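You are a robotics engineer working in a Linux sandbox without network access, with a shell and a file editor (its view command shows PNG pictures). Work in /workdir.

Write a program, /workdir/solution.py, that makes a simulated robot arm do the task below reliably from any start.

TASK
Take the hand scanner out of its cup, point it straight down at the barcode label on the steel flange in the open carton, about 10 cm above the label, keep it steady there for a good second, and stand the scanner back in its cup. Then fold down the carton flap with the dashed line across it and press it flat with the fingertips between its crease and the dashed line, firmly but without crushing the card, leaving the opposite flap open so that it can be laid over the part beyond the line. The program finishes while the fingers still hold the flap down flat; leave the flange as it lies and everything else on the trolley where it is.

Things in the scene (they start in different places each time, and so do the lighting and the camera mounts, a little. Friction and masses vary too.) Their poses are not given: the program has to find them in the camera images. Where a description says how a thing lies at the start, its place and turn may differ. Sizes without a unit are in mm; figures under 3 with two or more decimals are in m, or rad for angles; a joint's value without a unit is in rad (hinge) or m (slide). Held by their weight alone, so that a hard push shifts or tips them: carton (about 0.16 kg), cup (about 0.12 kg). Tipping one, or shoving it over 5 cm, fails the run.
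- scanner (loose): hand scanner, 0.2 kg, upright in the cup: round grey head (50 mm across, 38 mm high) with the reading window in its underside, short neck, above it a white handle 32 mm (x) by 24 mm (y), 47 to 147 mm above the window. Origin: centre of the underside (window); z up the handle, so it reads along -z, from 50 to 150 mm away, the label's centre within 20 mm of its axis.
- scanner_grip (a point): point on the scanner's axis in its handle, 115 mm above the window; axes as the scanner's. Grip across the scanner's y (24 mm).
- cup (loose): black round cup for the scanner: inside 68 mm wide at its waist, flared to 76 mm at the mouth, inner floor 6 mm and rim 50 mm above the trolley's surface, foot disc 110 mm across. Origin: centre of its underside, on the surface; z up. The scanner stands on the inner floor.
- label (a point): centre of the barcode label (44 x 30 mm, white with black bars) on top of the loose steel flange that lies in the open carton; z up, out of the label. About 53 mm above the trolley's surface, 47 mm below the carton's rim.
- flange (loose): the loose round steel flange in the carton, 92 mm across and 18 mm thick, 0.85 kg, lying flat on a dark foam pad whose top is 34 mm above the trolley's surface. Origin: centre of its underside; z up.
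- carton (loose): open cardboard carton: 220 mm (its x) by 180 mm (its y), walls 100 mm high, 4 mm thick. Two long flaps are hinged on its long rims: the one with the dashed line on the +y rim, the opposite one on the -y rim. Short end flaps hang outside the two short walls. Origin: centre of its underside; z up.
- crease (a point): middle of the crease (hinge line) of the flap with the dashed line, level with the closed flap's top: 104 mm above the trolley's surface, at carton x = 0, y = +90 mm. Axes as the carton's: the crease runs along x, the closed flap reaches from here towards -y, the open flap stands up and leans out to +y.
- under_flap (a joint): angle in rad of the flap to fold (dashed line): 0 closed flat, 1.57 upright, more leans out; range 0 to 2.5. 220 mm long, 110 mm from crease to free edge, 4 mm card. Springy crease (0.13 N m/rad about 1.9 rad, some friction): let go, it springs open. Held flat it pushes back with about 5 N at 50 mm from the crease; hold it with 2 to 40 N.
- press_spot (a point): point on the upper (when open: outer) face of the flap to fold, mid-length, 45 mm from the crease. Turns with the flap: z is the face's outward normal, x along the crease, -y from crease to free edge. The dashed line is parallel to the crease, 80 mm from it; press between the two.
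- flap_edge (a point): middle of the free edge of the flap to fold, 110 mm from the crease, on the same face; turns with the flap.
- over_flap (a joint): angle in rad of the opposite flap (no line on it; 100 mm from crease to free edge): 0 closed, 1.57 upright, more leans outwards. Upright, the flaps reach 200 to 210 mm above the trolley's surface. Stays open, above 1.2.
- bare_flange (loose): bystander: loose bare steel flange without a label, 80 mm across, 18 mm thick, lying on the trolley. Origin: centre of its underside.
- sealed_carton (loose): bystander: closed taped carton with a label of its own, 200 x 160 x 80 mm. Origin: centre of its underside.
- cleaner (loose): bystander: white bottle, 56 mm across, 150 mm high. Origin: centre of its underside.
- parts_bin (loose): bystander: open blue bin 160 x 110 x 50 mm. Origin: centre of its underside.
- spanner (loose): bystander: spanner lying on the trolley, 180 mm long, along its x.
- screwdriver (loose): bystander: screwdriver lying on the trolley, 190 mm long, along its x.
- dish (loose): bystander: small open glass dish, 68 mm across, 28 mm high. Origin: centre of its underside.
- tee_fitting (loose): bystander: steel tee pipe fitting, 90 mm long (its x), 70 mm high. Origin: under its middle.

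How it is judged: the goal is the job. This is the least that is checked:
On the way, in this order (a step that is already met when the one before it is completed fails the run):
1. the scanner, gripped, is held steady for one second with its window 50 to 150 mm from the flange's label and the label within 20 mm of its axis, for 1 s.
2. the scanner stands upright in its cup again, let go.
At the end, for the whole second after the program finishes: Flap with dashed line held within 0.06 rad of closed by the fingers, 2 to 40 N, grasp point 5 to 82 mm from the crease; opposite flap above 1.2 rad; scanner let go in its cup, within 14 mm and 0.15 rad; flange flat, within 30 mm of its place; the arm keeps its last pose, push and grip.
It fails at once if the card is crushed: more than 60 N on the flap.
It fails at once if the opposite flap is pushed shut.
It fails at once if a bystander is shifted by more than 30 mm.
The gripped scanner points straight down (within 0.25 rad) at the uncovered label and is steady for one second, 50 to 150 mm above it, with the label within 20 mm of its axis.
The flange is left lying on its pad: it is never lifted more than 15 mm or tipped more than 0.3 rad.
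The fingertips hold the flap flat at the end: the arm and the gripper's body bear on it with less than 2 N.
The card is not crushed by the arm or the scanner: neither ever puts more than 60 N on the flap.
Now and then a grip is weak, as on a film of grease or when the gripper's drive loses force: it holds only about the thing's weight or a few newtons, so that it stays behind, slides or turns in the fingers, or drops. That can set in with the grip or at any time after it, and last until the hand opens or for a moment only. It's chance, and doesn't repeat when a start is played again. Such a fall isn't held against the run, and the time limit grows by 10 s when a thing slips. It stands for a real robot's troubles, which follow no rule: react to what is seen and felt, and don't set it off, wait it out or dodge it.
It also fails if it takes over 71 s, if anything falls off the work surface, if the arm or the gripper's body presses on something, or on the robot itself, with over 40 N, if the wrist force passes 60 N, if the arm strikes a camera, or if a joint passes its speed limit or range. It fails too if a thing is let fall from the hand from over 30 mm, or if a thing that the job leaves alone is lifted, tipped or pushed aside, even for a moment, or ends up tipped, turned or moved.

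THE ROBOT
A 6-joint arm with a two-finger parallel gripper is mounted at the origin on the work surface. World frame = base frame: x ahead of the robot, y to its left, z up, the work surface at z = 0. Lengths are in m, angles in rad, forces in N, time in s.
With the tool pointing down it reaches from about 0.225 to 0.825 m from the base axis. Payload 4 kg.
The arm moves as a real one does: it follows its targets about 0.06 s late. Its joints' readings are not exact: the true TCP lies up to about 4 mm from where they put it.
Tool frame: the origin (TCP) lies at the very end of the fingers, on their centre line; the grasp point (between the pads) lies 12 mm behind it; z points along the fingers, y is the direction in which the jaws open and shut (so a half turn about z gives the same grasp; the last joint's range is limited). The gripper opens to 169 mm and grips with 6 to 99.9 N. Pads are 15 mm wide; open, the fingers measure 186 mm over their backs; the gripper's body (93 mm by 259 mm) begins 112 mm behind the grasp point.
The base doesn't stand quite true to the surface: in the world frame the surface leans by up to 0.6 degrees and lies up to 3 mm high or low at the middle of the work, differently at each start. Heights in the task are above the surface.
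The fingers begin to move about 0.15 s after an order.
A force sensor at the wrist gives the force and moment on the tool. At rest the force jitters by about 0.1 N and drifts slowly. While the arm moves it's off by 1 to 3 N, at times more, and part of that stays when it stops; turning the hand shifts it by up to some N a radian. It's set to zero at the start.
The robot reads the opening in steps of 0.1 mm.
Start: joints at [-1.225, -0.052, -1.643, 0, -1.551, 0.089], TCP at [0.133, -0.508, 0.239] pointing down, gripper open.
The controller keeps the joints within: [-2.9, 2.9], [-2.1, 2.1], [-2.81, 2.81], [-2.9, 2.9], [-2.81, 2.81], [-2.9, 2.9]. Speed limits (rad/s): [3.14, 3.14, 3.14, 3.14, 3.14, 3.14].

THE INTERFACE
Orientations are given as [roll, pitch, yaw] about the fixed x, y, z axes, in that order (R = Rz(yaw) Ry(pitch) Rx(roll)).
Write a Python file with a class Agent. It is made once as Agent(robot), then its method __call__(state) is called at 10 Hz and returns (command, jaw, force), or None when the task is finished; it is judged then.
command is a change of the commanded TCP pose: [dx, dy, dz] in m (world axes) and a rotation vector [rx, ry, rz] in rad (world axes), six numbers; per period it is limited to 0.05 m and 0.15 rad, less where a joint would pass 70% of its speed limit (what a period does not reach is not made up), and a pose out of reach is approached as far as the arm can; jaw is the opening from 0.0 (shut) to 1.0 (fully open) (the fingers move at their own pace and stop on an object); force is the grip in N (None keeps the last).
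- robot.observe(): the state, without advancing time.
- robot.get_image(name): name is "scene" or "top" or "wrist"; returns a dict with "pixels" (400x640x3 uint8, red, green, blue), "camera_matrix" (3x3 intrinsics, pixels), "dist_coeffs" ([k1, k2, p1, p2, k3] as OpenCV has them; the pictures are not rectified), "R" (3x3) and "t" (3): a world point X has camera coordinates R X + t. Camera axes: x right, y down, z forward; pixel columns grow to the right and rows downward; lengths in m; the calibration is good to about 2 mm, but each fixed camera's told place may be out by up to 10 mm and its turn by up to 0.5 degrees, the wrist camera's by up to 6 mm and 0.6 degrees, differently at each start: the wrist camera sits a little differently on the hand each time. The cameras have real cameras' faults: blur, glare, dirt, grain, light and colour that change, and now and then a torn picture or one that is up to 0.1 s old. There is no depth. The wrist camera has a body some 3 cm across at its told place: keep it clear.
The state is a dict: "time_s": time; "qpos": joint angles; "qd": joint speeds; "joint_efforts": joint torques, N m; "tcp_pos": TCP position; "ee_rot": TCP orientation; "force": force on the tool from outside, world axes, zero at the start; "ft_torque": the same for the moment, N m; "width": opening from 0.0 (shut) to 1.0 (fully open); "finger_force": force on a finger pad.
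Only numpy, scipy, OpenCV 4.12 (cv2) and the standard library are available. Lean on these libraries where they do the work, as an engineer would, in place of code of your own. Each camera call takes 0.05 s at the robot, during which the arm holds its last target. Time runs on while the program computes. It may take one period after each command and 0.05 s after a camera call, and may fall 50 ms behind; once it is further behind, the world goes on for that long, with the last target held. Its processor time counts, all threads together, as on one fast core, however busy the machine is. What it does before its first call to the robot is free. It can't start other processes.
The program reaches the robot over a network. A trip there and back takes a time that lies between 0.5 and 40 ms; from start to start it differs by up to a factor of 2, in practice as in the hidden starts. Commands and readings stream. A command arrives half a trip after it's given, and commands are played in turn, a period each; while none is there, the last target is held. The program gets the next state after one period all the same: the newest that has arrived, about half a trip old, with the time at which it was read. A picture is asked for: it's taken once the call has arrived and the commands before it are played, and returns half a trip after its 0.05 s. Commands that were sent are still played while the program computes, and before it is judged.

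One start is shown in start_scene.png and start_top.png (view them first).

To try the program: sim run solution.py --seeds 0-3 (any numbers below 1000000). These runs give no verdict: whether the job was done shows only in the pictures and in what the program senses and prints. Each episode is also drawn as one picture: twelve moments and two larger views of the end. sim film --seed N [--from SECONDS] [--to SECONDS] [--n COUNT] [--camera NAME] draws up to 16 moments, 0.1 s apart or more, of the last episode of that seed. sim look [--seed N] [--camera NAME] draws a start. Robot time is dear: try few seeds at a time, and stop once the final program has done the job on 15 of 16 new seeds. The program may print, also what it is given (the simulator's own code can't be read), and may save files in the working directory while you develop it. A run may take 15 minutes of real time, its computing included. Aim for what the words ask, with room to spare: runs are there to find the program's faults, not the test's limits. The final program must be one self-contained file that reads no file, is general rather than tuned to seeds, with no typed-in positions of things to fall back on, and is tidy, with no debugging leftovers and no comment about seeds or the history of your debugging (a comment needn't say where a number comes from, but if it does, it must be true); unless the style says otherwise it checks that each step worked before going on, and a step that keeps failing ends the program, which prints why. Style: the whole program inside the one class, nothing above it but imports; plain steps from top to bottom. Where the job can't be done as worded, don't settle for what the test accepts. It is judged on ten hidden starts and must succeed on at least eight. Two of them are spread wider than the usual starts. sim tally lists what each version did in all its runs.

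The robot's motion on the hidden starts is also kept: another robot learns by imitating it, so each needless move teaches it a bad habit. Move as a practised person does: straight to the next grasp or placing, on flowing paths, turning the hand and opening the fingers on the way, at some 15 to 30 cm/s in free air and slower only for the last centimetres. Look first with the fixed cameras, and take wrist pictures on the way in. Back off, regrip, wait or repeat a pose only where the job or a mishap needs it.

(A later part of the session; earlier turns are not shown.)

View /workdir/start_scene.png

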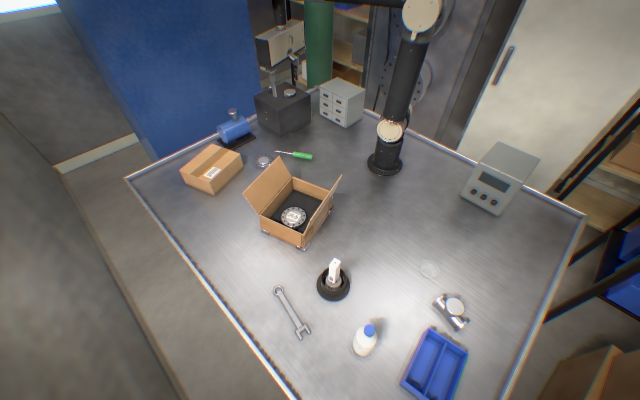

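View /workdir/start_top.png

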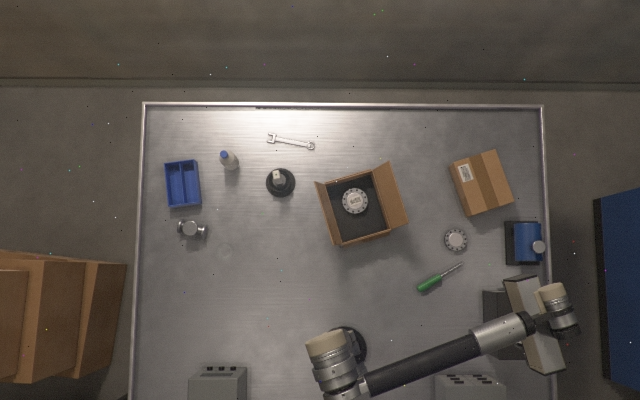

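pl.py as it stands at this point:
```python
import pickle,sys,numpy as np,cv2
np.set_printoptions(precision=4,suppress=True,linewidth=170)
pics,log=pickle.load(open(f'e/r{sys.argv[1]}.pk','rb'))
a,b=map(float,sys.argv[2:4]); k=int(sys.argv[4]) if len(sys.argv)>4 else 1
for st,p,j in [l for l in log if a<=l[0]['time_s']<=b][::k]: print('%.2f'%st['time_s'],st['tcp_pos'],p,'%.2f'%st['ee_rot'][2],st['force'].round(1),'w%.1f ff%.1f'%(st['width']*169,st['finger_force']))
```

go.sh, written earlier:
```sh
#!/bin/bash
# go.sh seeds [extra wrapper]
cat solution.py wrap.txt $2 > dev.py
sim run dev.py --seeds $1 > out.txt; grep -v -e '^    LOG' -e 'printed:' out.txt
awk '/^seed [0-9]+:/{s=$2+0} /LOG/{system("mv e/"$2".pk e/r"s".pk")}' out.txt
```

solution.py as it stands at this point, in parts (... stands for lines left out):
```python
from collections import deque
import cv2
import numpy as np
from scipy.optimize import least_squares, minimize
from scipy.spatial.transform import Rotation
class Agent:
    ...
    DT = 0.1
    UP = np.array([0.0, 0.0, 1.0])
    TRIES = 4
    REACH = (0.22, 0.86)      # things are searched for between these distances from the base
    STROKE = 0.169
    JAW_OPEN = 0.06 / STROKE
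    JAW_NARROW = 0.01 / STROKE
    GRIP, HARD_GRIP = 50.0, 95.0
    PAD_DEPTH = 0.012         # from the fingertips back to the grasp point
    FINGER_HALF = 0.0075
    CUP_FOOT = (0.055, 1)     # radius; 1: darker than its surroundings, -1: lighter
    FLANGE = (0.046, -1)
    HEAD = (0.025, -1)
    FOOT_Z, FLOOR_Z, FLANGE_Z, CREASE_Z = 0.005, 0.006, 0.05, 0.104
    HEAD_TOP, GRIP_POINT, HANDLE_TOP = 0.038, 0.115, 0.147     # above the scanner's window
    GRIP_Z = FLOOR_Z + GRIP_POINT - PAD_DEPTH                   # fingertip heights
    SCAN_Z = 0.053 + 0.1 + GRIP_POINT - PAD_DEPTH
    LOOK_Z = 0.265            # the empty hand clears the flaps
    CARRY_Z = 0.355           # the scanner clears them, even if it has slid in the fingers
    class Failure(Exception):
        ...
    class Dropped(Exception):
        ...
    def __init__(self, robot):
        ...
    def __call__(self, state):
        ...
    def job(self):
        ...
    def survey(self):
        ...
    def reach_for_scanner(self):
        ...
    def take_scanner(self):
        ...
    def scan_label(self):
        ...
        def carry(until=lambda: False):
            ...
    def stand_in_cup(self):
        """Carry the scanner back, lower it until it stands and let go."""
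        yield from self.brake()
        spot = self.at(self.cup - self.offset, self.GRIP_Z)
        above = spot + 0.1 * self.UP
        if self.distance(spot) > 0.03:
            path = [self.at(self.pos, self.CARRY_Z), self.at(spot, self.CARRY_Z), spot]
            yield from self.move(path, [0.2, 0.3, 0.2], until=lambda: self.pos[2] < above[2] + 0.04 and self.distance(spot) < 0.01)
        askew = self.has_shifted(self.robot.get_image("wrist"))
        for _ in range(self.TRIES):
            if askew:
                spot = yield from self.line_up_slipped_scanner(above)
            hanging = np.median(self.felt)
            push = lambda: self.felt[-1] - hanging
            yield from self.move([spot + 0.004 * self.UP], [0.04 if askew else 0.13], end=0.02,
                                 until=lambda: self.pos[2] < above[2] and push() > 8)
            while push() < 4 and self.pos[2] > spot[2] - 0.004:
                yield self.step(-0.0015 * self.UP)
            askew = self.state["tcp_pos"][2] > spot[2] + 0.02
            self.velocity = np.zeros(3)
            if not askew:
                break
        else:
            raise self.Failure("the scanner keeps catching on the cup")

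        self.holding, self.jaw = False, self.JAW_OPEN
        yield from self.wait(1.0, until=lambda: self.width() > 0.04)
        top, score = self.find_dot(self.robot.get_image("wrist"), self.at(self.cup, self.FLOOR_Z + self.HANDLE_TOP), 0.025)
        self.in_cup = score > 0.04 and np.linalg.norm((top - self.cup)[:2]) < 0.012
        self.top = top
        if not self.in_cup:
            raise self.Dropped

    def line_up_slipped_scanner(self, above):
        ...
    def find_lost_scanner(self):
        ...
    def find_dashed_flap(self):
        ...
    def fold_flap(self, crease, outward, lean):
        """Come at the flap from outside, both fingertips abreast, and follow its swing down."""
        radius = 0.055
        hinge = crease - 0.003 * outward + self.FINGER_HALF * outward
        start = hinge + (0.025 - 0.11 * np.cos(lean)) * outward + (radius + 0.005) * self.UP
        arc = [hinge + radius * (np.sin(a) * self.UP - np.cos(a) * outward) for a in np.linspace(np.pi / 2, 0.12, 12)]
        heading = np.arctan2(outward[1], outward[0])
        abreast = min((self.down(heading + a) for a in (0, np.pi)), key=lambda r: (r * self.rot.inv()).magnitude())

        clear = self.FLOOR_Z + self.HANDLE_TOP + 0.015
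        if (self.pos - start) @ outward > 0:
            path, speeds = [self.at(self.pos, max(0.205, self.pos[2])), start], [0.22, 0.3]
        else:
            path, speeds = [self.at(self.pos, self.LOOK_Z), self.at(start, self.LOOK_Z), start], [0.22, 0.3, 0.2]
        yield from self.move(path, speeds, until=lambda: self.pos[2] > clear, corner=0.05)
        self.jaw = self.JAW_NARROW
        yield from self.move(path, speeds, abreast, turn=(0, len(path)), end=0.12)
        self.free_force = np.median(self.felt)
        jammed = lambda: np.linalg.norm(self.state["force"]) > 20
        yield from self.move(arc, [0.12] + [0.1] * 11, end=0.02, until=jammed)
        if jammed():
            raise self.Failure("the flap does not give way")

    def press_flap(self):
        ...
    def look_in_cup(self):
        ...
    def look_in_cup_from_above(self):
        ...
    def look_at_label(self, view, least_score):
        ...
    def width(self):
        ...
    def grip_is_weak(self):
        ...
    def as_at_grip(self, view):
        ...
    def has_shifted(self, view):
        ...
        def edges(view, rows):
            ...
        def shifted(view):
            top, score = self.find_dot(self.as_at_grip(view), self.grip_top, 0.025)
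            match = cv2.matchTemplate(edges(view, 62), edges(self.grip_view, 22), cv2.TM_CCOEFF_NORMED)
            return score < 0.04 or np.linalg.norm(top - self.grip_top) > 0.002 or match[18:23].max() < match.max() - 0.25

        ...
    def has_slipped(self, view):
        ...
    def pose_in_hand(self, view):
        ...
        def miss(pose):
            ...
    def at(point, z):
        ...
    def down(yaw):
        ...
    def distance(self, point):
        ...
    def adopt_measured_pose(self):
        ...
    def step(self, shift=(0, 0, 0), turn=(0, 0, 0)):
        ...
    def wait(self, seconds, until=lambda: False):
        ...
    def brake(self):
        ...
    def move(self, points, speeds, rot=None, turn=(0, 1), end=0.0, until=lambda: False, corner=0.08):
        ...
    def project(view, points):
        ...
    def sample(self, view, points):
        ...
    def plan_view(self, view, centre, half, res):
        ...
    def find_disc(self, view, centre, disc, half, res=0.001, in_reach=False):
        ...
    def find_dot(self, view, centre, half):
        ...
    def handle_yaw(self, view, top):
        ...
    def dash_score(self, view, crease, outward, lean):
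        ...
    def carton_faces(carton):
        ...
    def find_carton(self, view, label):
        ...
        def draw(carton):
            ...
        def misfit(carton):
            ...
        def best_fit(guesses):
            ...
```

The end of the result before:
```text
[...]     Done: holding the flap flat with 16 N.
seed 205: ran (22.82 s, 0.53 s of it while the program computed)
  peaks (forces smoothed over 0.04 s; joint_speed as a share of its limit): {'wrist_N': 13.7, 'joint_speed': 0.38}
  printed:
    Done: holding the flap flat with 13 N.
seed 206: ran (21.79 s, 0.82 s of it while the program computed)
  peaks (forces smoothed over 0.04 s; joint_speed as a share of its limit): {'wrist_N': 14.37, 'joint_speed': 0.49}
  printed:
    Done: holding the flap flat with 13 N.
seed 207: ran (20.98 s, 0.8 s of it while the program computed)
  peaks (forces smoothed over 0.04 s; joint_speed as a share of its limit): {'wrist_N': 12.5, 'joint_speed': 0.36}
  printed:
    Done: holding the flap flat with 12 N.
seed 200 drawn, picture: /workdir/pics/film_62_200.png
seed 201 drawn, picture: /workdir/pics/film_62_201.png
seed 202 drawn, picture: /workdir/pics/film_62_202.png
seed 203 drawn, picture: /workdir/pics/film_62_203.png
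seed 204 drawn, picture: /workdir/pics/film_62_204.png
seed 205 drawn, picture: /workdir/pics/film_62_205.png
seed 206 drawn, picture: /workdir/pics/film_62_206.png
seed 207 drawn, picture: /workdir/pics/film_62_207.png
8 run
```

```bash
cd /workdir; sim film --seed 201 --from 8.6 --to 14.6 --n 16 --camera wrist; sim film --seed 202 --from 5.2 --to 9.7 --n 16 --camera wrist; sim tally | tail -4
```

```text
picture: /workdir/pics/part_1_201.png
picture: /workdir/pics/part_2_202.png
version 8, dev.py: 8 runs, on seeds 20-27; peak wrist force 16 N, highest fall 0 mm, largest shift of a thing to be left alone 8 mm
version 9, dev.py: 1 runs, on seeds 15; peak wrist force 12 N, highest fall 0 mm, largest shift of a thing to be left alone 5 mm
version 10, dev.py: 1 runs, on seeds 23; peak wrist force 14 N, highest fall 0 mm, largest shift of a thing to be left alone 5 mm
version 11, solution.py as it stands: 8 runs, on seeds 200-207; peak wrist force 17 N, highest fall 0 mm, largest shift of a thing to be left alone 7 mm
```

View /workdir/pics/part_1_201.png

View /workdir/pics/part_2_202.png

```bash
cd /workdir; sim tally
```

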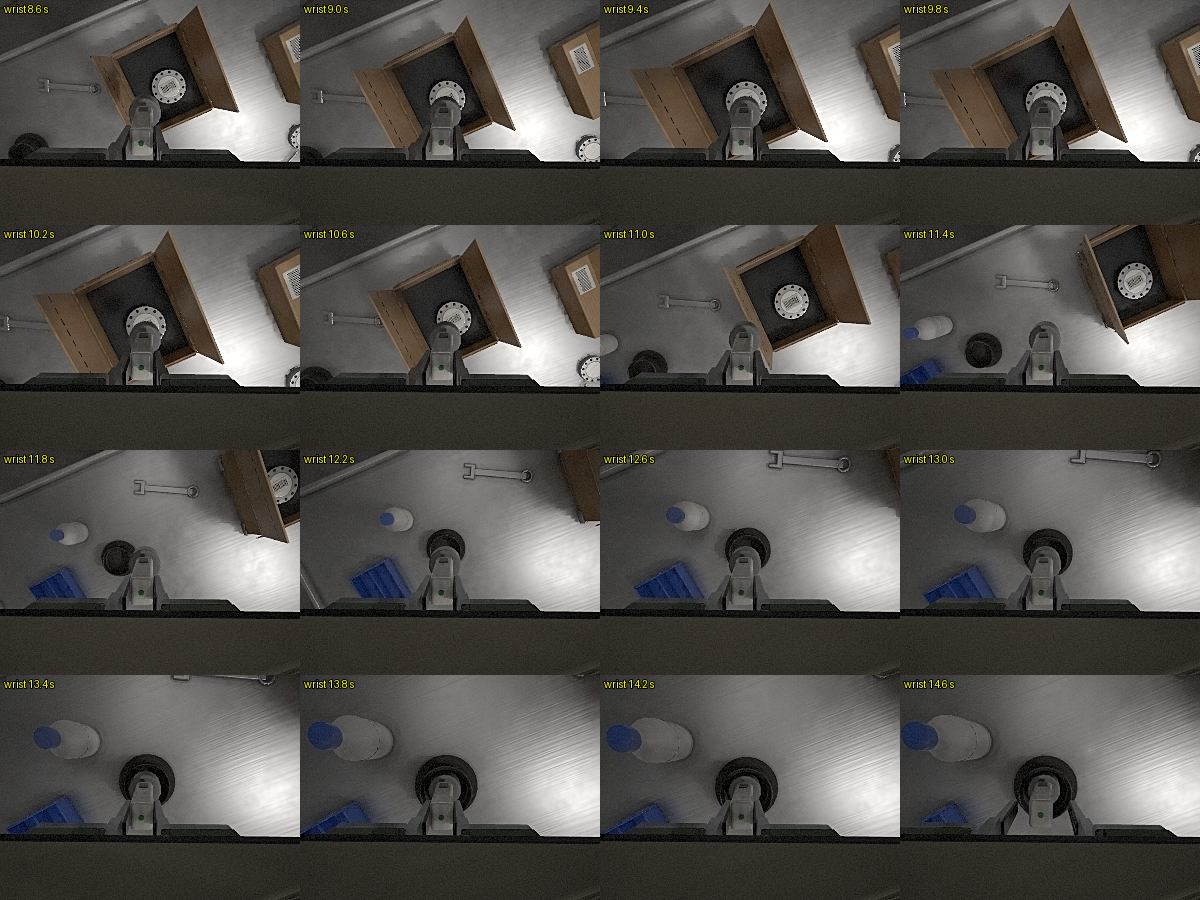

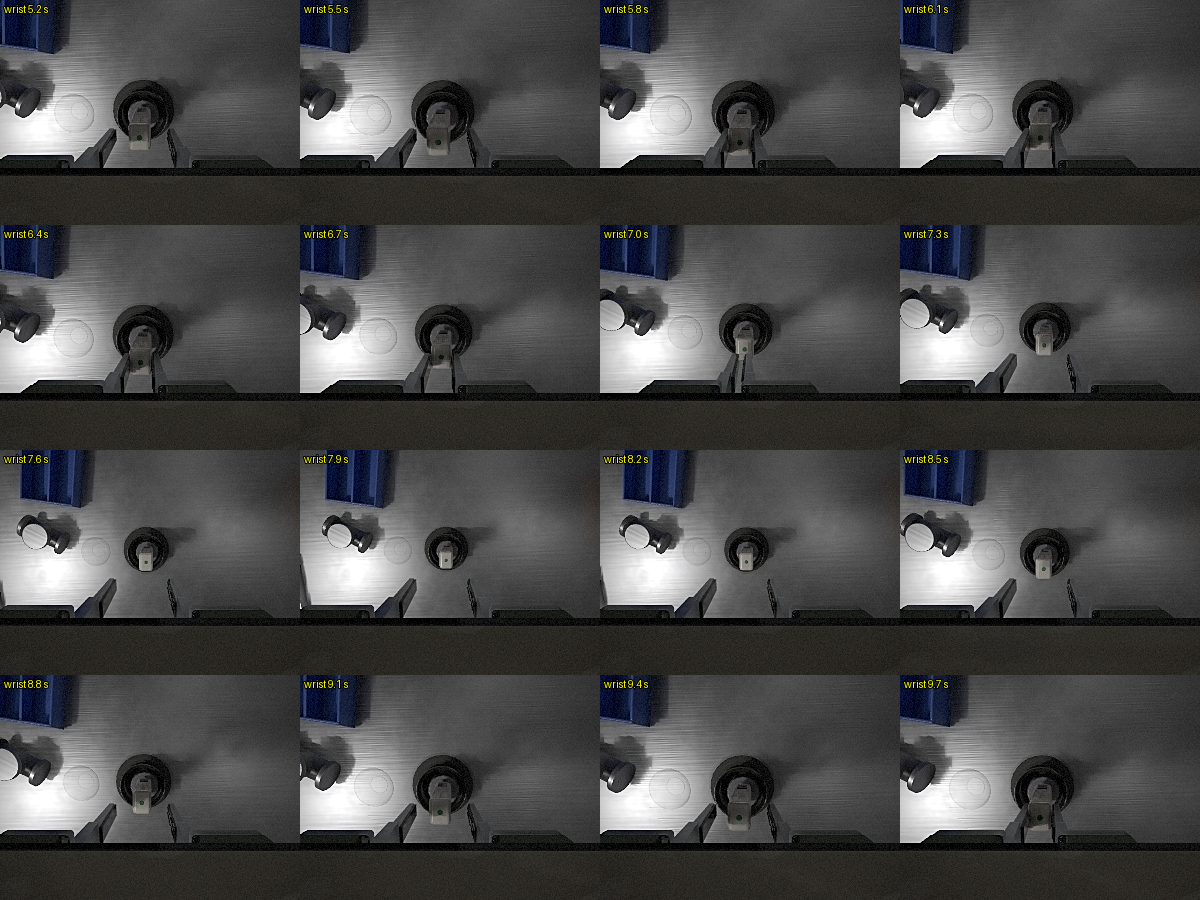

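```text
version 1, probe.py: 2 runs, on seeds 0-1; peak wrist force 0 N, highest fall 0 mm, largest shift of a thing to be left alone 0 mm
version 2, probe.py: 16 runs, on seeds 2-17; peak wrist force 0 N, highest fall 0 mm, largest shift of a thing to be left alone 0 mm
version 3, look.py: 4 runs, on seeds 0-3; peak wrist force 9 N, highest fall 0 mm, largest shift of a thing to be left alone 0 mm
version 4, dev.py: 4 runs, on seeds 0-3; peak wrist force 16 N, highest fall 0 mm, largest shift of a thing to be left alone 9 mm
version 5, dev.py: 8 runs, on seeds 4-11; peak wrist force 19 N, highest fall 0 mm, largest shift of a thing to be left alone 7 mm
version 6, dev.py: 6 runs, on seeds 12-17; peak wrist force 11 N, highest fall 227 mm, largest shift of a thing to be left alone 2 mm
version 7, dev.py: 4 runs, on seeds 12-15; peak wrist force 39 N, highest fall 1 mm, largest shift of a thing to be left alone 5 mm
version 8, dev.py: 8 runs, on seeds 20-27; peak wrist force 16 N, highest fall 0 mm, largest shift of a thing to be left alone 8 mm
version 9, dev.py: 1 runs, on seeds 15; peak wrist force 12 N, highest fall 0 mm, largest shift of a thing to be left alone 5 mm
version 10, dev.py: 1 runs, on seeds 23; peak wrist force 14 N, highest fall 0 mm, largest shift of a thing to be left alone 5 mm
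version 11, solution.py as it stands: 8 runs, on seeds 200-207; peak wrist force 17 N, highest fall 0 mm, largest shift of a thing to be left alone 7 mm
```

```bash
cd /workdir; cat > i3.txt <<'E'

_B2 = Agent
class Agent(_B2):
    def has_slipped(s, v):
        r = super().has_slipped(v)
        if r: print('ff', s.state['finger_force'])
        return r
    def fold_flap(s, *a):
        print('crease', *a); s.robot.get_image('scene'); s.robot.get_image('scene')
        yield from super().fold_flap(*a)
    def press_flap(s):
        yield from super().press_flap()
        s.robot.get_image('scene'); s.robot.get_image('scene'); s.robot.get_image('wrist')
E
./go.sh 201 i3.txt;./go.sh 2 i3.txt; sim tally | tail -2; cat > t8.py <<'E'
import pickle,numpy as np,cv2,sys
rows=[]
for s in sys.argv[1:]:
    pics,log=pickle.load(open(f'e/r{s}.pk','rb'))
    S=[v['pixels'].astype(np.float32).mean(2) for v in pics if v['name']=='scene']
    a=(S[0]+S[1])/2;b=(S[2]+S[3])/2; b*=np.median(a)/np.median(b)
    rows.append(cv2.resize(np.dstack([a,b,b])[110:280,170:370].clip(0,255).astype(np.uint8),None,fx=4.5,fy=4.5,interpolation=2))
cv2.imwrite('pics/a.png',np.hstack(rows))
E
python3 t8.py 201 2; python3 pl.py 2 18.5 24
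```

View /workdir/pics/a.png

```text
seed 201: ran (22.02 s, 0.27 s of it while the program computed)
  peaks (forces smoothed over 0.04 s; joint_speed as a share of its limit): {'wrist_N': 11.9, 'joint_speed': 0.41}
    crease [ 0.6612 -0.0342  0.104 ] [-0.0598  0.9982  0.    ] 1.7319892566033865
    Done: holding the flap flat with 12 N.
seed 201 drawn, picture: /workdir/pics/film_63_201.png
1 run
seed 2: ran (22.02 s, 0.28 s of it while the program computed)
  peaks (forces smoothed over 0.04 s; joint_speed as a share of its limit): {'wrist_N': 12.01, 'joint_speed': 0.44}
    crease [ 0.486 -0.152  0.104] [0.2864 0.9581 0.    ] 2.1441611662423887
    Done: holding the flap flat with 12 N.
seed 2 drawn, picture: /workdir/pics/film_64_2.png
1 run
version 11, solution.py as it stands: 8 runs, on seeds 200-207; peak wrist force 17 N, highest fall 0 mm, largest shift of a thing to be left alone 7 mm
version 12, dev.py: 2 runs, on seeds 2,201; peak wrist force 12 N, highest fall 0 mm, largest shift of a thing to be left alone 3 mm
18.51 [ 0.4844 -0.1529  0.1589] [ 0.4811 -0.1685  0.1544] 1.28 [ 0.9  3.  -1.5] w10.0 ff1.0
18.61 [ 0.4811 -0.1627  0.1577] [ 0.4785 -0.1771  0.1495] 1.28 [-0.1  1.3  2.5] w10.0 ff1.1
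18.71 [ 0.4785 -0.1721  0.155 ] [ 0.4762 -0.1848  0.1429] 1.28 [0.2 1.7 4.5] w10.0 ff1.4
18.81 [ 0.476  -0.1806  0.1494] [ 0.4743 -0.1911  0.135 ] 1.28 [0.5 1.1 5. ] w10.0 ff1.6
18.91 [ 0.4737 -0.1884  0.1421] [ 0.4729 -0.1959  0.126 ] 1.28 [0.4 0.  4.9] w10.0 ff1.8
19.01 [ 0.4716 -0.1955  0.1338] [ 0.472  -0.199   0.1163] 1.28 [-0.3 -0.3  5. ] w10.0 ff2.0
19.11 [ 0.4699 -0.2011  0.1246] [ 0.4717 -0.2     0.1106] 1.28 [-0.3 -2.3  6.4] w10.0 ff2.2
19.21 [ 0.4688 -0.2048  0.116 ] [ 0.4717 -0.2     0.1094] 1.28 [-1.  -2.4  4.9] w10.0 ff2.2
19.31 [ 0.4684 -0.2062  0.1112] [ 0.4717 -0.2     0.1082] 1.28 [-0.7 -2.4  4.2] w10.0 ff2.2
19.41 [ 0.4686 -0.2056  0.1099] [ 0.4717 -0.2     0.107 ] 1.28 [-1.  -2.5  4.6] w10.0 ff2.2
19.51 [ 0.4691 -0.2043  0.1086] [ 0.4717 -0.2     0.1058] 1.28 [-0.8 -2.5  4.7] w10.0 ff2.2
19.61 [ 0.4694 -0.2032  0.1072] [ 0.4717 -0.2     0.1046] 1.28 [-1.  -2.7  4.9] w10.0 ff2.3
19.71 [ 0.4696 -0.2024  0.1059] [ 0.4717 -0.2     0.1034] 1.28 [-0.9 -2.7  4.9] w10.0 ff2.3
19.81 [ 0.4697 -0.2019  0.1046] [ 0.4717 -0.2     0.1022] 1.28 [-0.8 -2.4  4.8] w10.0 ff2.3
19.91 [ 0.4698 -0.2016  0.1033] [ 0.4717 -0.2     0.101 ] 1.28 [-1.  -2.5  4.6] w10.0 ff2.3
20.01 [ 0.4699 -0.2015  0.1021] [ 0.4717 -0.2     0.0998] 1.28 [-0.9 -2.7  4.7] w10.0 ff2.4
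20.11 [ 0.4699 -0.2014  0.1009] [ 0.4717 -0.2     0.0986] 1.28 [-0.9 -2.5  4.9] w10.0 ff2.5
20.21 [ 0.4699 -0.2014  0.1002] [ 0.4717 -0.2     0.0986] 1.28 [-1.  -2.6  9.7] w10.0 ff4.9
20.31 [ 0.4699 -0.2014  0.1002] [ 0.4717 -0.2     0.0986] 1.28 [-1.4 -2.4 11.8] w10.0 ff5.9
20.41 [ 0.4699 -0.2014  0.1002] [ 0.4717 -0.2     0.0986] 1.28 [-1.3 -2.4 11.6] w10.0 ff5.9
20.51 [ 0.4699 -0.2014  0.1002] [ 0.4717 -0.2     0.0986] 1.28 [-1.4 -2.3 11.6] w10.0 ff5.9
```

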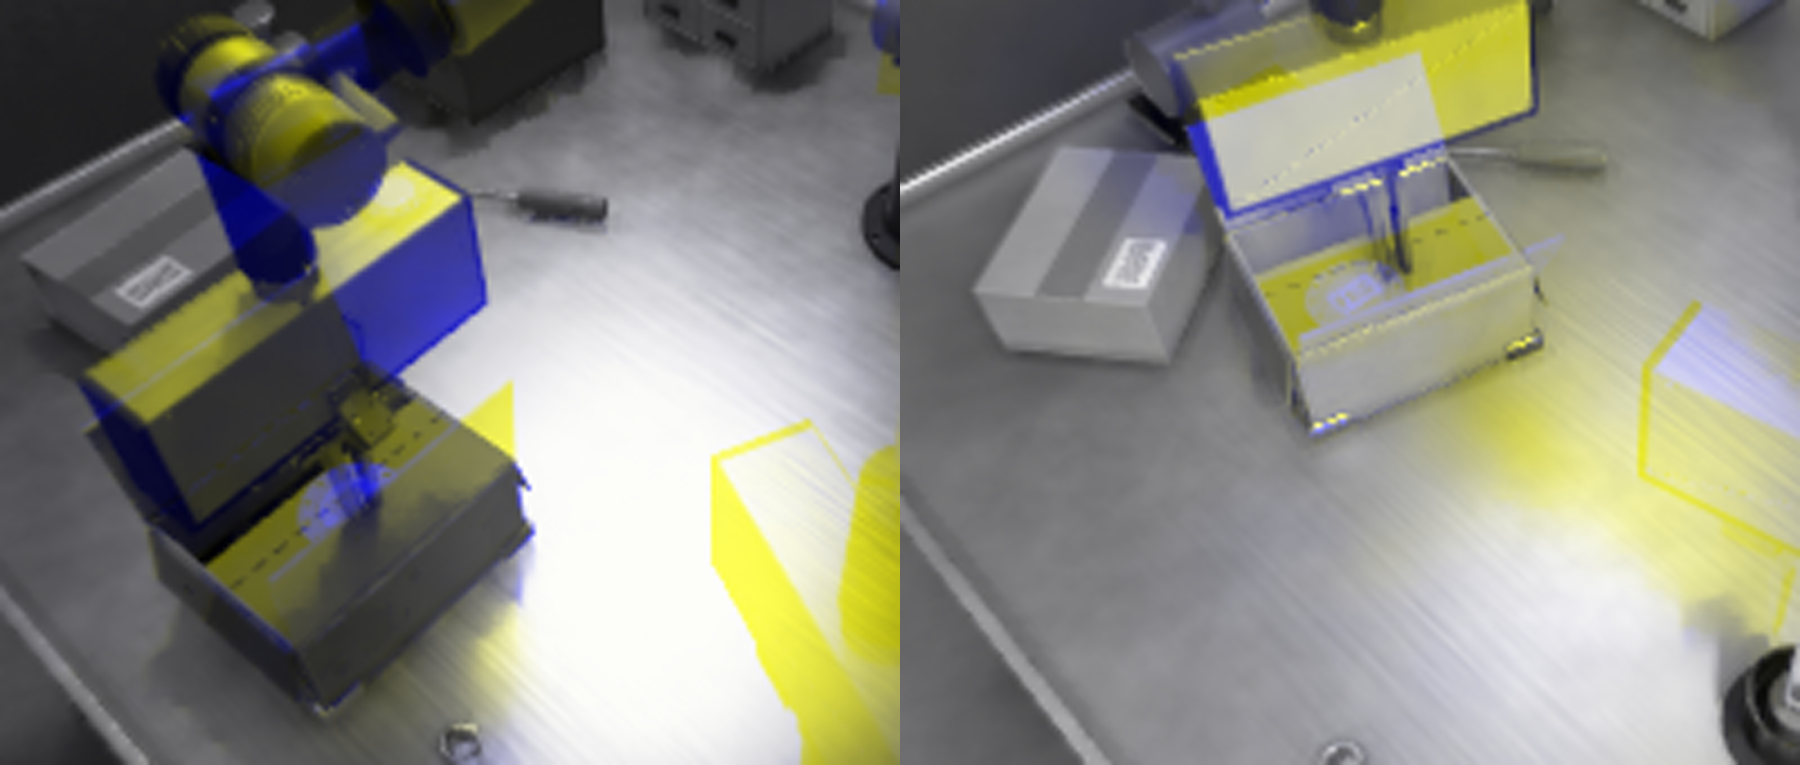

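```bash
cd /workdir; cat > t9.py <<'E'
import pickle,numpy as np,cv2
from solution import Agent
A=Agent(None)
for s in [*range(12),20,21,22,24,25,26,27,201]:
    pics,log=pickle.load(open(f'e/r{s}.pk','rb'))
    P=[v for v in pics if v['name']=='wrist' and 0.02<v['st']['width']*.169<.026]
    ref=P[0]; top=A.find_dot(ref,A.at(ref['pos'],.153),.02)[0]; rot=A.down(ref['st']['ee_rot'][2]); A.grip_view=ref
    tr=A.project(ref,top+rot.apply([.016,0,.095]))
    def e(v,rows):
        p=cv2.getRectSubPix(v['pixels'],(19,rows),tuple(tr),patchType=cv2.CV_32F); return np.diff(cv2.GaussianBlur(np.log(p.mean(2)+10),(0,0),.7),axis=0)
    o=[]
    for v in P[1:]:
        m=cv2.matchTemplate(e(v,62),e(ref,22),cv2.TM_CCOEFF_NORMED).ravel(); d,sc=A.find_dot(A.as_at_grip(v),top,.025)
        o.append('%.2f/%.2f d%.1f s%.2f |'%(m[18:23].max(),np.r_[m[:18],m[23:]].max(),np.linalg.norm(d-top)*1e3,sc))
    print(s,*o)
E
python3 t9.py
```

```text
0 0.94/0.37 d0.0 s0.18 | 0.94/0.67 d0.0 s0.19 | 0.93/0.68 d0.0 s0.19 |
1 0.70/0.49 d0.0 s0.18 | 0.78/0.50 d0.0 s0.24 | 0.77/0.48 d0.0 s0.24 |
2 0.95/0.19 d0.0 s0.25 | 0.91/0.26 d0.5 s0.24 | 0.91/0.69 d0.0 s0.24 | 0.90/0.68 d0.0 s0.24 | 0.89/0.25 d0.0 s0.26 |
3 0.96/0.48 d0.0 s0.28 | 0.96/0.46 d0.0 s0.29 | 0.96/0.46 d0.0 s0.29 |
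4 0.80/0.48 d0.0 s0.22 | 0.83/0.64 d0.0 s0.22 | 0.84/0.63 d0.0 s0.22 |
5 0.87/0.38 d0.0 s0.34 | 0.89/0.51 d0.0 s0.36 | 0.88/0.55 d0.0 s0.36 |
6 0.90/0.54 d0.5 s0.22 | 0.91/0.52 d0.0 s0.20 | 0.91/0.50 d0.0 s0.19 |
7 0.97/0.34 d0.0 s0.26 | 0.99/0.59 d0.0 s0.28 | 0.98/0.59 d0.0 s0.28 |
8 0.84/0.36 d0.0 s0.28 | 0.85/0.41 d0.0 s0.28 | 0.86/0.41 d0.0 s0.28 |
9 0.80/0.48 d0.5 s0.24 | 0.85/0.38 d0.5 s0.24 | 0.84/0.37 d0.5 s0.24 |
10 0.87/0.48 d0.0 s0.33 | 0.67/0.43 d0.0 s0.35 | 0.65/0.44 d0.0 s0.37 |
11 0.74/0.70 d0.0 s0.22 | 0.60/0.71 d0.0 s0.22 | 0.59/0.69 d0.0 s0.22 |
20 0.94/0.65 d0.0 s0.28 | 0.87/0.55 d0.0 s0.25 | 0.87/0.50 d0.0 s0.25 | 0.88/0.49 d0.0 s0.24 | 0.87/0.64 d0.0 s0.28 |
21 0.94/0.26 d0.0 s0.26 | 0.80/0.24 d0.0 s0.29 | 0.90/0.63 d0.0 s0.29 | 0.89/0.62 d0.0 s0.29 | 0.87/0.27 d0.0 s0.27 |
22 0.93/0.46 d0.0 s0.27 | 0.86/0.42 d0.0 s0.31 | 0.88/0.54 d0.0 s0.31 | 0.88/0.55 d0.0 s0.31 | 0.90/0.40 d0.0 s0.28 |
24 0.96/0.32 d0.5 s0.31 | 0.94/0.29 d0.5 s0.38 | 0.91/0.60 d0.5 s0.37 | 0.92/0.64 d0.5 s0.38 | 0.97/0.29 d0.7 s0.30 |
25 0.96/0.35 d0.0 s0.27 | 0.90/0.60 d0.0 s0.27 | 0.95/0.64 d0.0 s0.27 | 0.96/0.64 d0.0 s0.27 | 0.90/0.31 d0.0 s0.27 |
26 0.89/0.60 d0.0 s0.13 | 0.86/0.59 d0.0 s0.07 | 0.90/0.46 d0.0 s0.12 | 0.90/0.45 d0.0 s0.13 | 0.90/0.72 d0.0 s0.12 |
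27 0.96/0.47 d0.0 s0.22 | 0.97/0.58 d0.0 s0.24 | 0.98/0.69 d0.0 s0.26 | 0.98/0.69 d0.0 s0.26 | 0.94/0.49 d0.0 s0.22 |
201 0.92/0.49 d0.0 s0.35 | 0.85/0.38 d0.0 s0.31 | 0.79/0.43 d0.0 s0.32 | 0.77/0.39 d0.0 s0.32 | 0.89/0.51 d0.0 s0.36 |
```

```bash
cd /workdir; python3 - <<'E'
s=open('solution.py').read()
def rep(a,b):
    global s
    assert a in s,a
    s=s.replace(a,b)
rep('''            return score < 0.04 or np.linalg.norm(top - self.grip_top) > 0.002 or match[18:23].max() < match.max() - 0.25
''','''            dot_moved = score < 0.04 or np.linalg.norm(top - self.grip_top) > 0.002
            return dot_moved or match[18:23].max() < min(0.4, match.max() - 0.25)
''')
rep('''        askew = self.has_shifted(self.robot.get_image("wrist"))
''','''        out_of_cup = self.pos[2] > spot[2] + 0.04
        askew = out_of_cup and self.has_shifted(self.robot.get_image("wrist"))
''')
rep('''            yield from self.move([spot + 0.004 * self.UP], [0.04 if askew else 0.13], end=0.02,
''','''            nearly_down = self.at(spot, min(self.pos[2], spot[2] + 0.004))
            yield from self.move([nearly_down], [0.04 if askew else 0.13], end=0.02,
''')
rep('''        radius = 0.055
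        hinge = crease - 0.003 * outward + self.FINGER_HALF * outward
        start = hinge + (0.025 - 0.11 * np.cos(lean)) * outward + (radius + 0.005) * self.UP
        arc = [hinge + radius * (np.sin(a) * self.UP - np.cos(a) * outward) for a in np.linspace(np.pi / 2, 0.12, 12)]
''','''        high, wide = 0.053, 0.06        # the card carries the fingertips a little further in than they start above the crease
        hinge = crease + (self.FINGER_HALF - 0.003) * outward
        start = hinge + (0.025 - 0.11 * np.cos(lean)) * outward + (high + 0.007) * self.UP
        arc = [hinge + high * np.sin(a) * self.UP - wide * np.cos(a) * outward for a in np.linspace(np.pi / 2, 0.09, 12)]
''')
open('solution.py','w').write(s)
E
sim run solution.py --seeds 300-307 | grep -v -e drawn -e printed; sim tally | tail -1
```

```text
seed 300: ran (20.21 s, 0.62 s of it while the program computed)
  peaks (forces smoothed over 0.04 s; joint_speed as a share of its limit): {'wrist_N': 12.86, 'joint_speed': 0.49}
    Done: holding the flap flat with 13 N.
seed 301: ran (23.98 s, 0.62 s of it while the program computed)
  peaks (forces smoothed over 0.04 s; joint_speed as a share of its limit): {'wrist_N': 12.32, 'joint_speed': 0.47}
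    Done: holding the flap flat with 12 N.
seed 302: ran (21.84 s, 0.55 s of it while the program computed)
  peaks (forces smoothed over 0.04 s; joint_speed as a share of its limit): {'wrist_N': 14.22, 'joint_speed': 0.46}
    Done: holding the flap flat with 14 N.
seed 303: ran (22.02 s, 0.64 s of it while the program computed)
  peaks (forces smoothed over 0.04 s; joint_speed as a share of its limit): {'wrist_N': 16.35, 'joint_speed': 0.49}
    Done: holding the flap flat with 16 N.
seed 304: ran (19.91 s, 0.97 s of it while the program computed)
  peaks (forces smoothed over 0.04 s; joint_speed as a share of its limit): {'wrist_N': 11.68, 'joint_speed': 0.35}
    Done: holding the flap flat with 11 N.
seed 305: ran (24.4 s, 0.94 s of it while the program computed)
  peaks (forces smoothed over 0.04 s; joint_speed as a share of its limit): {'wrist_N': 11.96, 'joint_speed': 0.4}
    Done: holding the flap flat with 12 N.
seed 306: ran (22.46 s, 0.53 s of it while the program computed)
  peaks (forces smoothed over 0.04 s; joint_speed as a share of its limit): {'wrist_N': 13.72, 'joint_speed': 0.46}
    Done: holding the flap flat with 14 N.
seed 307: ran (19.92 s, 0.63 s of it while the program computed)
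  peaks (forces smoothed over 0.04 s; joint_speed as a share of its limit): {'wrist_N': 12.32, 'joint_speed': 0.49}
    Done: holding the flap flat with 12 N.
8 run
version 13, solution.py as it stands: 8 runs, on seeds 300-307; peak wrist force 16 N, highest fall 0 mm, largest shift of a thing to be left alone 12 mm
```

```bash
cd /workdir; ./go.sh 300-303 i3.txt | grep -e crease -e Done; sim tally | tail -1; cat > t10.py <<'E'
import pickle,numpy as np,cv2,sys
from solution import Agent
np.set_printoptions(precision=1,suppress=True,linewidth=250)
A=Agent(None)
for s in sys.argv[1:]:
    pics,log=pickle.load(open(f'e/r{s}.pk','rb'))
    L=log[-34:]; yaw=L[-1][0]['ee_rot'][2]; o=np.array([np.cos(yaw),np.sin(yaw),0]); o*=np.sign(o[1]); e=L[-1][1]
    print(s); print(' y',np.array([(l[0]['tcp_pos']-e)@o*1e3 for l in L]).round().astype(int)); print(' z',np.array([l[0]['tcp_pos'][2]*1e3 for l in L]).round().astype(int))
    print(' Fo',np.array([l[0]['force']@o for l in L])); print(' Fz',np.array([l[0]['force'][2] for l in L]));print(' ff',np.array([l[0]['finger_force'] for l in L]))
    S=[v for v in pics if v['name']=='scene']
    # shift of the carton's far end corner and the cup between scene pictures
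    top=pics[0]
    class R:
        def get_image(s,n): return top
    A.robot=R(); A.survey(); c=A.carton.copy(); c[:2]+=A.label[:2]
    al=np.array([np.cos(c[2]),np.sin(c[2]),0]); ou=np.array([-al[1],al[0],0])
    for sx in (1,-1):
        P=np.r_[c[:2],0.02]+sx*.1*al+.09*ou
        u=tuple(A.project(S[0],P)); g=lambda a,b,n:cv2.resize(cv2.getRectSubPix((a['pixels']/2+b['pixels']/2).astype(np.float32),(n,n),u),None,fx=6,fy=6,interpolation=2)
        l=cv2.minMaxLoc(cv2.matchTemplate(g(S[2],S[3],31),g(S[0],S[1],17),cv2.TM_CCOEFF_NORMED))
        J=np.c_[A.project(S[0],P+.001*al)-u,A.project(S[0],P+.001*ou)-u]
        print('  shift along,out mm',np.linalg.solve(J,(np.array(l[3])-42)/6),round(l[1],2))
E
python3 t10.py 300 301 302 303 2 201
```

```text
    crease [ 0.5963 -0.019   0.104 ] [0.1735 0.9848 0.    ] 1.9460825119923053
    Done: holding the flap flat with 13 N.
    crease [ 0.4625 -0.1172  0.104 ] [-0.3001  0.9539  0.    ] 2.2159435184968785
    Done: holding the flap flat with 12 N.
    crease [ 0.6003 -0.0413  0.104 ] [-0.043   0.9991  0.    ] 1.8550247271428137
    Done: holding the flap flat with 14 N.
    crease [ 0.6121 -0.0482  0.104 ] [0.1643 0.9864 0.    ] 1.784787501520657
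    Done: holding the flap flat with 16 N.
version 14, dev.py: 4 runs, on seeds 300-303; peak wrist force 16 N, highest fall 0 mm, largest shift of a thing to be left alone 12 mm
300
 y [181 172 163 154 145 136 127 119 108  98  85  72  61  50  40  30  21  14   7   2  -1  -2  -3  -3  -3  -3  -3  -3  -3  -3  -3  -3  -3  -3]
 z [186 182 179 176 173 169 166 164 163 162 160 159 158 156 154 151 146 140 132 123 114 109 108 107 105 104 103 102 102 102 102 102 102 102]
 Fo [-0.4  1.7  0.2 -0.1  1.1  0.5  2.1  0.8  0.7  1.5  1.5  1.5  3.   2.8  1.8  1.8  1.8  1.4  1.  -0.2  0.8  0.5 -0.1 -0.  -1.1 -2.3 -2.3 -1.8 -1.6 -1.6 -1.8 -1.5 -1.3 -1.3]
 Fz [ 0.1 -0.6  0.9  0.4  1.3  0.3  1.  -1.   1.2  1.   0.8  2.9  1.5  1.4  3.5  3.   2.6  3.6  4.6  5.1  4.   3.9  4.9  4.5  4.6  4.8  5.2  9.6 10.8 10.4 10.4 11.8 13.2 13.2]
 ff [0.  0.  0.  0.  0.  0.  0.  0.  0.5 0.5 0.5 1.1 1.2 1.2 1.3 1.5 1.6 1.8 2.  2.2 2.2 2.1 2.2 2.2 2.3 2.4 2.5 4.9 5.4 5.2 5.2 5.9 6.6 6.6]
  shift along,out mm [ 0.9 -0.7] 0.71
  shift along,out mm [ -0.2 -12.3] 0.92
301
 y [134 143 149 151 152 149 137 124 111  98  86  73  61  50  40  31  22  14   7   1  -3  -4  -4  -3  -2  -2  -1  -1  -1  -1  -1  -1  -1  -1]
 z [245 233 217 198 180 167 164 163 162 161 161 160 159 158 156 152 147 140 133 125 116 111 110 108 107 105 104 103 102 100 100 100 100 100]
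 Fo [ 0.3  0.3  0.5  1.2 -0.2  1.   0.9  0.1  1.   1.9  1.1  0.   1.7  1.7  1.7  1.6  2.6  1.1  1.8  0.9 -1.1 -3.  -2.2 -2.1 -2.1 -2.3 -2.3 -2.3 -2.6 -2.7 -1.6 -1.4 -1.3 -1.4]
 Fz [-0.1  1.1 -0.6 -0.1 -0.4 -1.8 -0.9 -0.3  2.1  1.7  1.1  0.6  2.1  1.4  2.5  3.   3.   3.1  2.9  4.2  3.6  4.4  4.5  4.6  4.7  4.5  4.5  4.6  5.   5.  10.6 12.2 12.  12. ]
 ff [0.  0.  0.  0.  0.  0.  0.  0.  0.6 0.5 0.5 0.5 1.  1.2 1.2 1.4 1.6 1.7 1.8 2.  2.1 2.1 2.1 2.1 2.2 2.2 2.2 2.2 2.3 2.5 5.4 6.1 6.  6. ]
  shift along,out mm [ 0.5 -1.1] 0.96
  shift along,out mm [25.5 42.4] 0.27
302
 y [333 305 278 250 222 195 168 142 123 110  99  88  79  67  56  46  37  27  19  11   5   0  -3  -4  -4  -4  -3  -3  -3  -3  -3  -3  -3  -3]
 z [191 188 186 183 179 175 172 169 167 165 164 163 161 159 158 156 154 151 147 140 132 123 114 110 109 108 107 105 104 103 103 103 103 103]
 Fo [ 0.  -0.8  0.2  1.5  0.9 -0.6 -0.6 -1.7 -0.5 -0.6 -0.1  1.1  3.8  1.9  1.7  2.4  1.9  2.1  1.9  0.6 -0.5 -0.2 -2.3 -2.7 -2.7 -2.6 -2.6 -2.4 -2.5 -2.8 -2.8 -2.8 -2.8 -2.7]
 Fz [ 0.3 -0.2  0.6  0.9 -1.  -0.2  1.7 -0.8 -0.2 -0.6  0.2  0.9  1.3  1.8  2.4  0.5  1.6  1.9  3.3  3.8  4.5  4.5  3.6  4.3  5.   4.6  4.7  4.9  5.1  5.4 12.3 14.  13.9 13.9]
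 ff [0.  0.  0.  0.  0.  0.  0.  0.  0.  0.  0.  0.5 0.5 1.  1.2 1.2 1.3 1.4 1.7 1.9 2.  2.2 2.3 2.2 2.2 2.3 2.3 2.3 2.4 2.8 6.1 7.  6.9 7. ]
  shift along,out mm [ 1.2 -6.8] 0.97
  shift along,out mm [ 0.3 -7. ] 0.99
303
 y [247 227 207 187 167 147 127 113 102  91  82  71  59  49  39  30  21  14   7   1  -2  -3  -3  -3  -4  -3  -2  -1  -1  -1  -1  -1  -1  -1]
 z [186 183 180 177 174 172 169 167 165 164 162 160 159 157 155 151 147 141 133 124 115 110 109 108 107 106 104 103 102 101 101 101 101 101]
 Fo [ 2.5  0.7  0.3  1.3  0.1  0.  -2.9  0.6  0.9  1.6  1.1  2.2  2.9  3.4  2.9  2.8  2.9  2.2  0.6  1.4 -0.4 -2.1 -1.9 -1.5 -1.7 -2.9 -2.4 -2.4 -2.3 -2.7 -2.7 -2.6 -2.8 -2.6]
 Fz [-0.4  1.9  0.8 -0.7  0.2  0.7  0.3  0.1  0.4  1.1  1.4  1.4  2.5  1.2  2.3  2.6  1.6  3.3  5.1  4.6  4.4  4.4  5.   5.   4.8  4.9  4.8  4.9  4.9  8.7 13.7 16.1 16.  16.1]
 ff [0.  0.  0.  0.  0.  0.  0.  0.  0.  0.5 0.5 0.5 1.1 1.2 1.3 1.4 1.5 1.7 1.9 2.  2.1 2.1 2.1 2.1 2.2 2.2 2.2 2.3 2.3 4.1 6.8 8.  7.9 7.9]
  shift along,out mm [-1.4 -3.9] 0.95
  shift along,out mm [-1.1 -3.9] 0.99
2
 y [275 247 219 192 165 146 132 121 111  98  86  73  60  49  38  29  20  12   4  -2  -5  -7  -6  -5  -4  -3  -2  -2  -2  -2  -2  -2  -2  -2]
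 z [183 179 176 173 171 168 166 165 164 162 161 160 160 159 158 155 149 142 134 125 116 111 110 109 107 106 105 103 102 101 100 100 100 100]
 Fo [ 0.5  0.6  1.1 -0.3 -4.6 -1.8  0.1  0.5  2.3  1.8  0.9  1.6  2.4  3.1  1.3  1.7  1.1  0.1 -0.3 -2.3 -2.6 -2.5 -2.7 -2.7 -2.9 -2.9 -2.5 -2.7 -2.8 -2.6 -2.8 -2.7 -2.7 -2.6]
 Fz [-0.7  0.9  0.3 -0.8  1.8 -0.7  0.7  1.6  1.5  1.   0.7  1.3  2.1 -1.5  2.5  4.5  5.   4.9  5.   6.4  4.9  4.2  4.6  4.7  4.9  4.9  4.8  4.6  4.7  4.9  9.7 11.8 11.6 11.6]
 ff [0.  0.  0.  0.  0.  0.  0.  0.7 0.6 0.5 0.5 0.5 1.1 1.  1.1 1.4 1.6 1.8 2.  2.2 2.2 2.2 2.2 2.2 2.3 2.3 2.3 2.3 2.4 2.5 4.9 5.9 5.9 5.9]
  shift along,out mm [-0.9 -4.2] 0.96
  shift along,out mm [-0.6 -2.8] 0.75
201
 y [181 152 124 104  90  79  69  59  48  37  28  19  11   3  -2  -5  -6  -6  -5  -4  -3  -2  -2  -2  -2  -2  -2  -2  -2  -2  -2  -2  -2  -2]
 z [179 176 174 172 169 167 165 163 161 158 155 151 144 135 126 118 113 112 111 110 108 107 106 105 103 102 101 100 100 100 100 100 100 100]
 Fo [ 0.3 -0.2 -3.5 -0.8 -0.2 -0.2  1.5  2.   1.4  2.4  1.8  1.2 -0.4 -0.4 -2.3 -2.7 -2.3 -2.7 -2.4 -2.7 -2.4 -2.6 -2.3 -2.2 -2.4 -2.5 -2.4 -1.8 -1.7 -1.6 -1.7 -1.5 -1.4 -1.3]
 Fz [ 0.4 -0.3 -0.7  0.4  0.2  0.2  1.   1.9  2.2  1.9  1.3  3.4  4.7  4.9  5.7  4.3  3.8  4.8  5.   4.6  4.6  4.6  4.8  4.7  4.7  4.7  4.9  8.9  9.6  9.7  9.7 10.8 12.  12. ]
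 ff [0.  0.  0.  0.  0.  0.  0.5 1.  1.1 1.2 1.2 1.5 1.7 1.8 2.  2.1 2.  2.  2.  2.1 2.1 2.1 2.1 2.1 2.2 2.2 2.3 5.  4.8 4.8 4.8 5.3 5.9 5.9]
  shift along,out mm [-0.2  3.2] 0.94
  shift along,out mm [-0.9  3.5] 1.0
```

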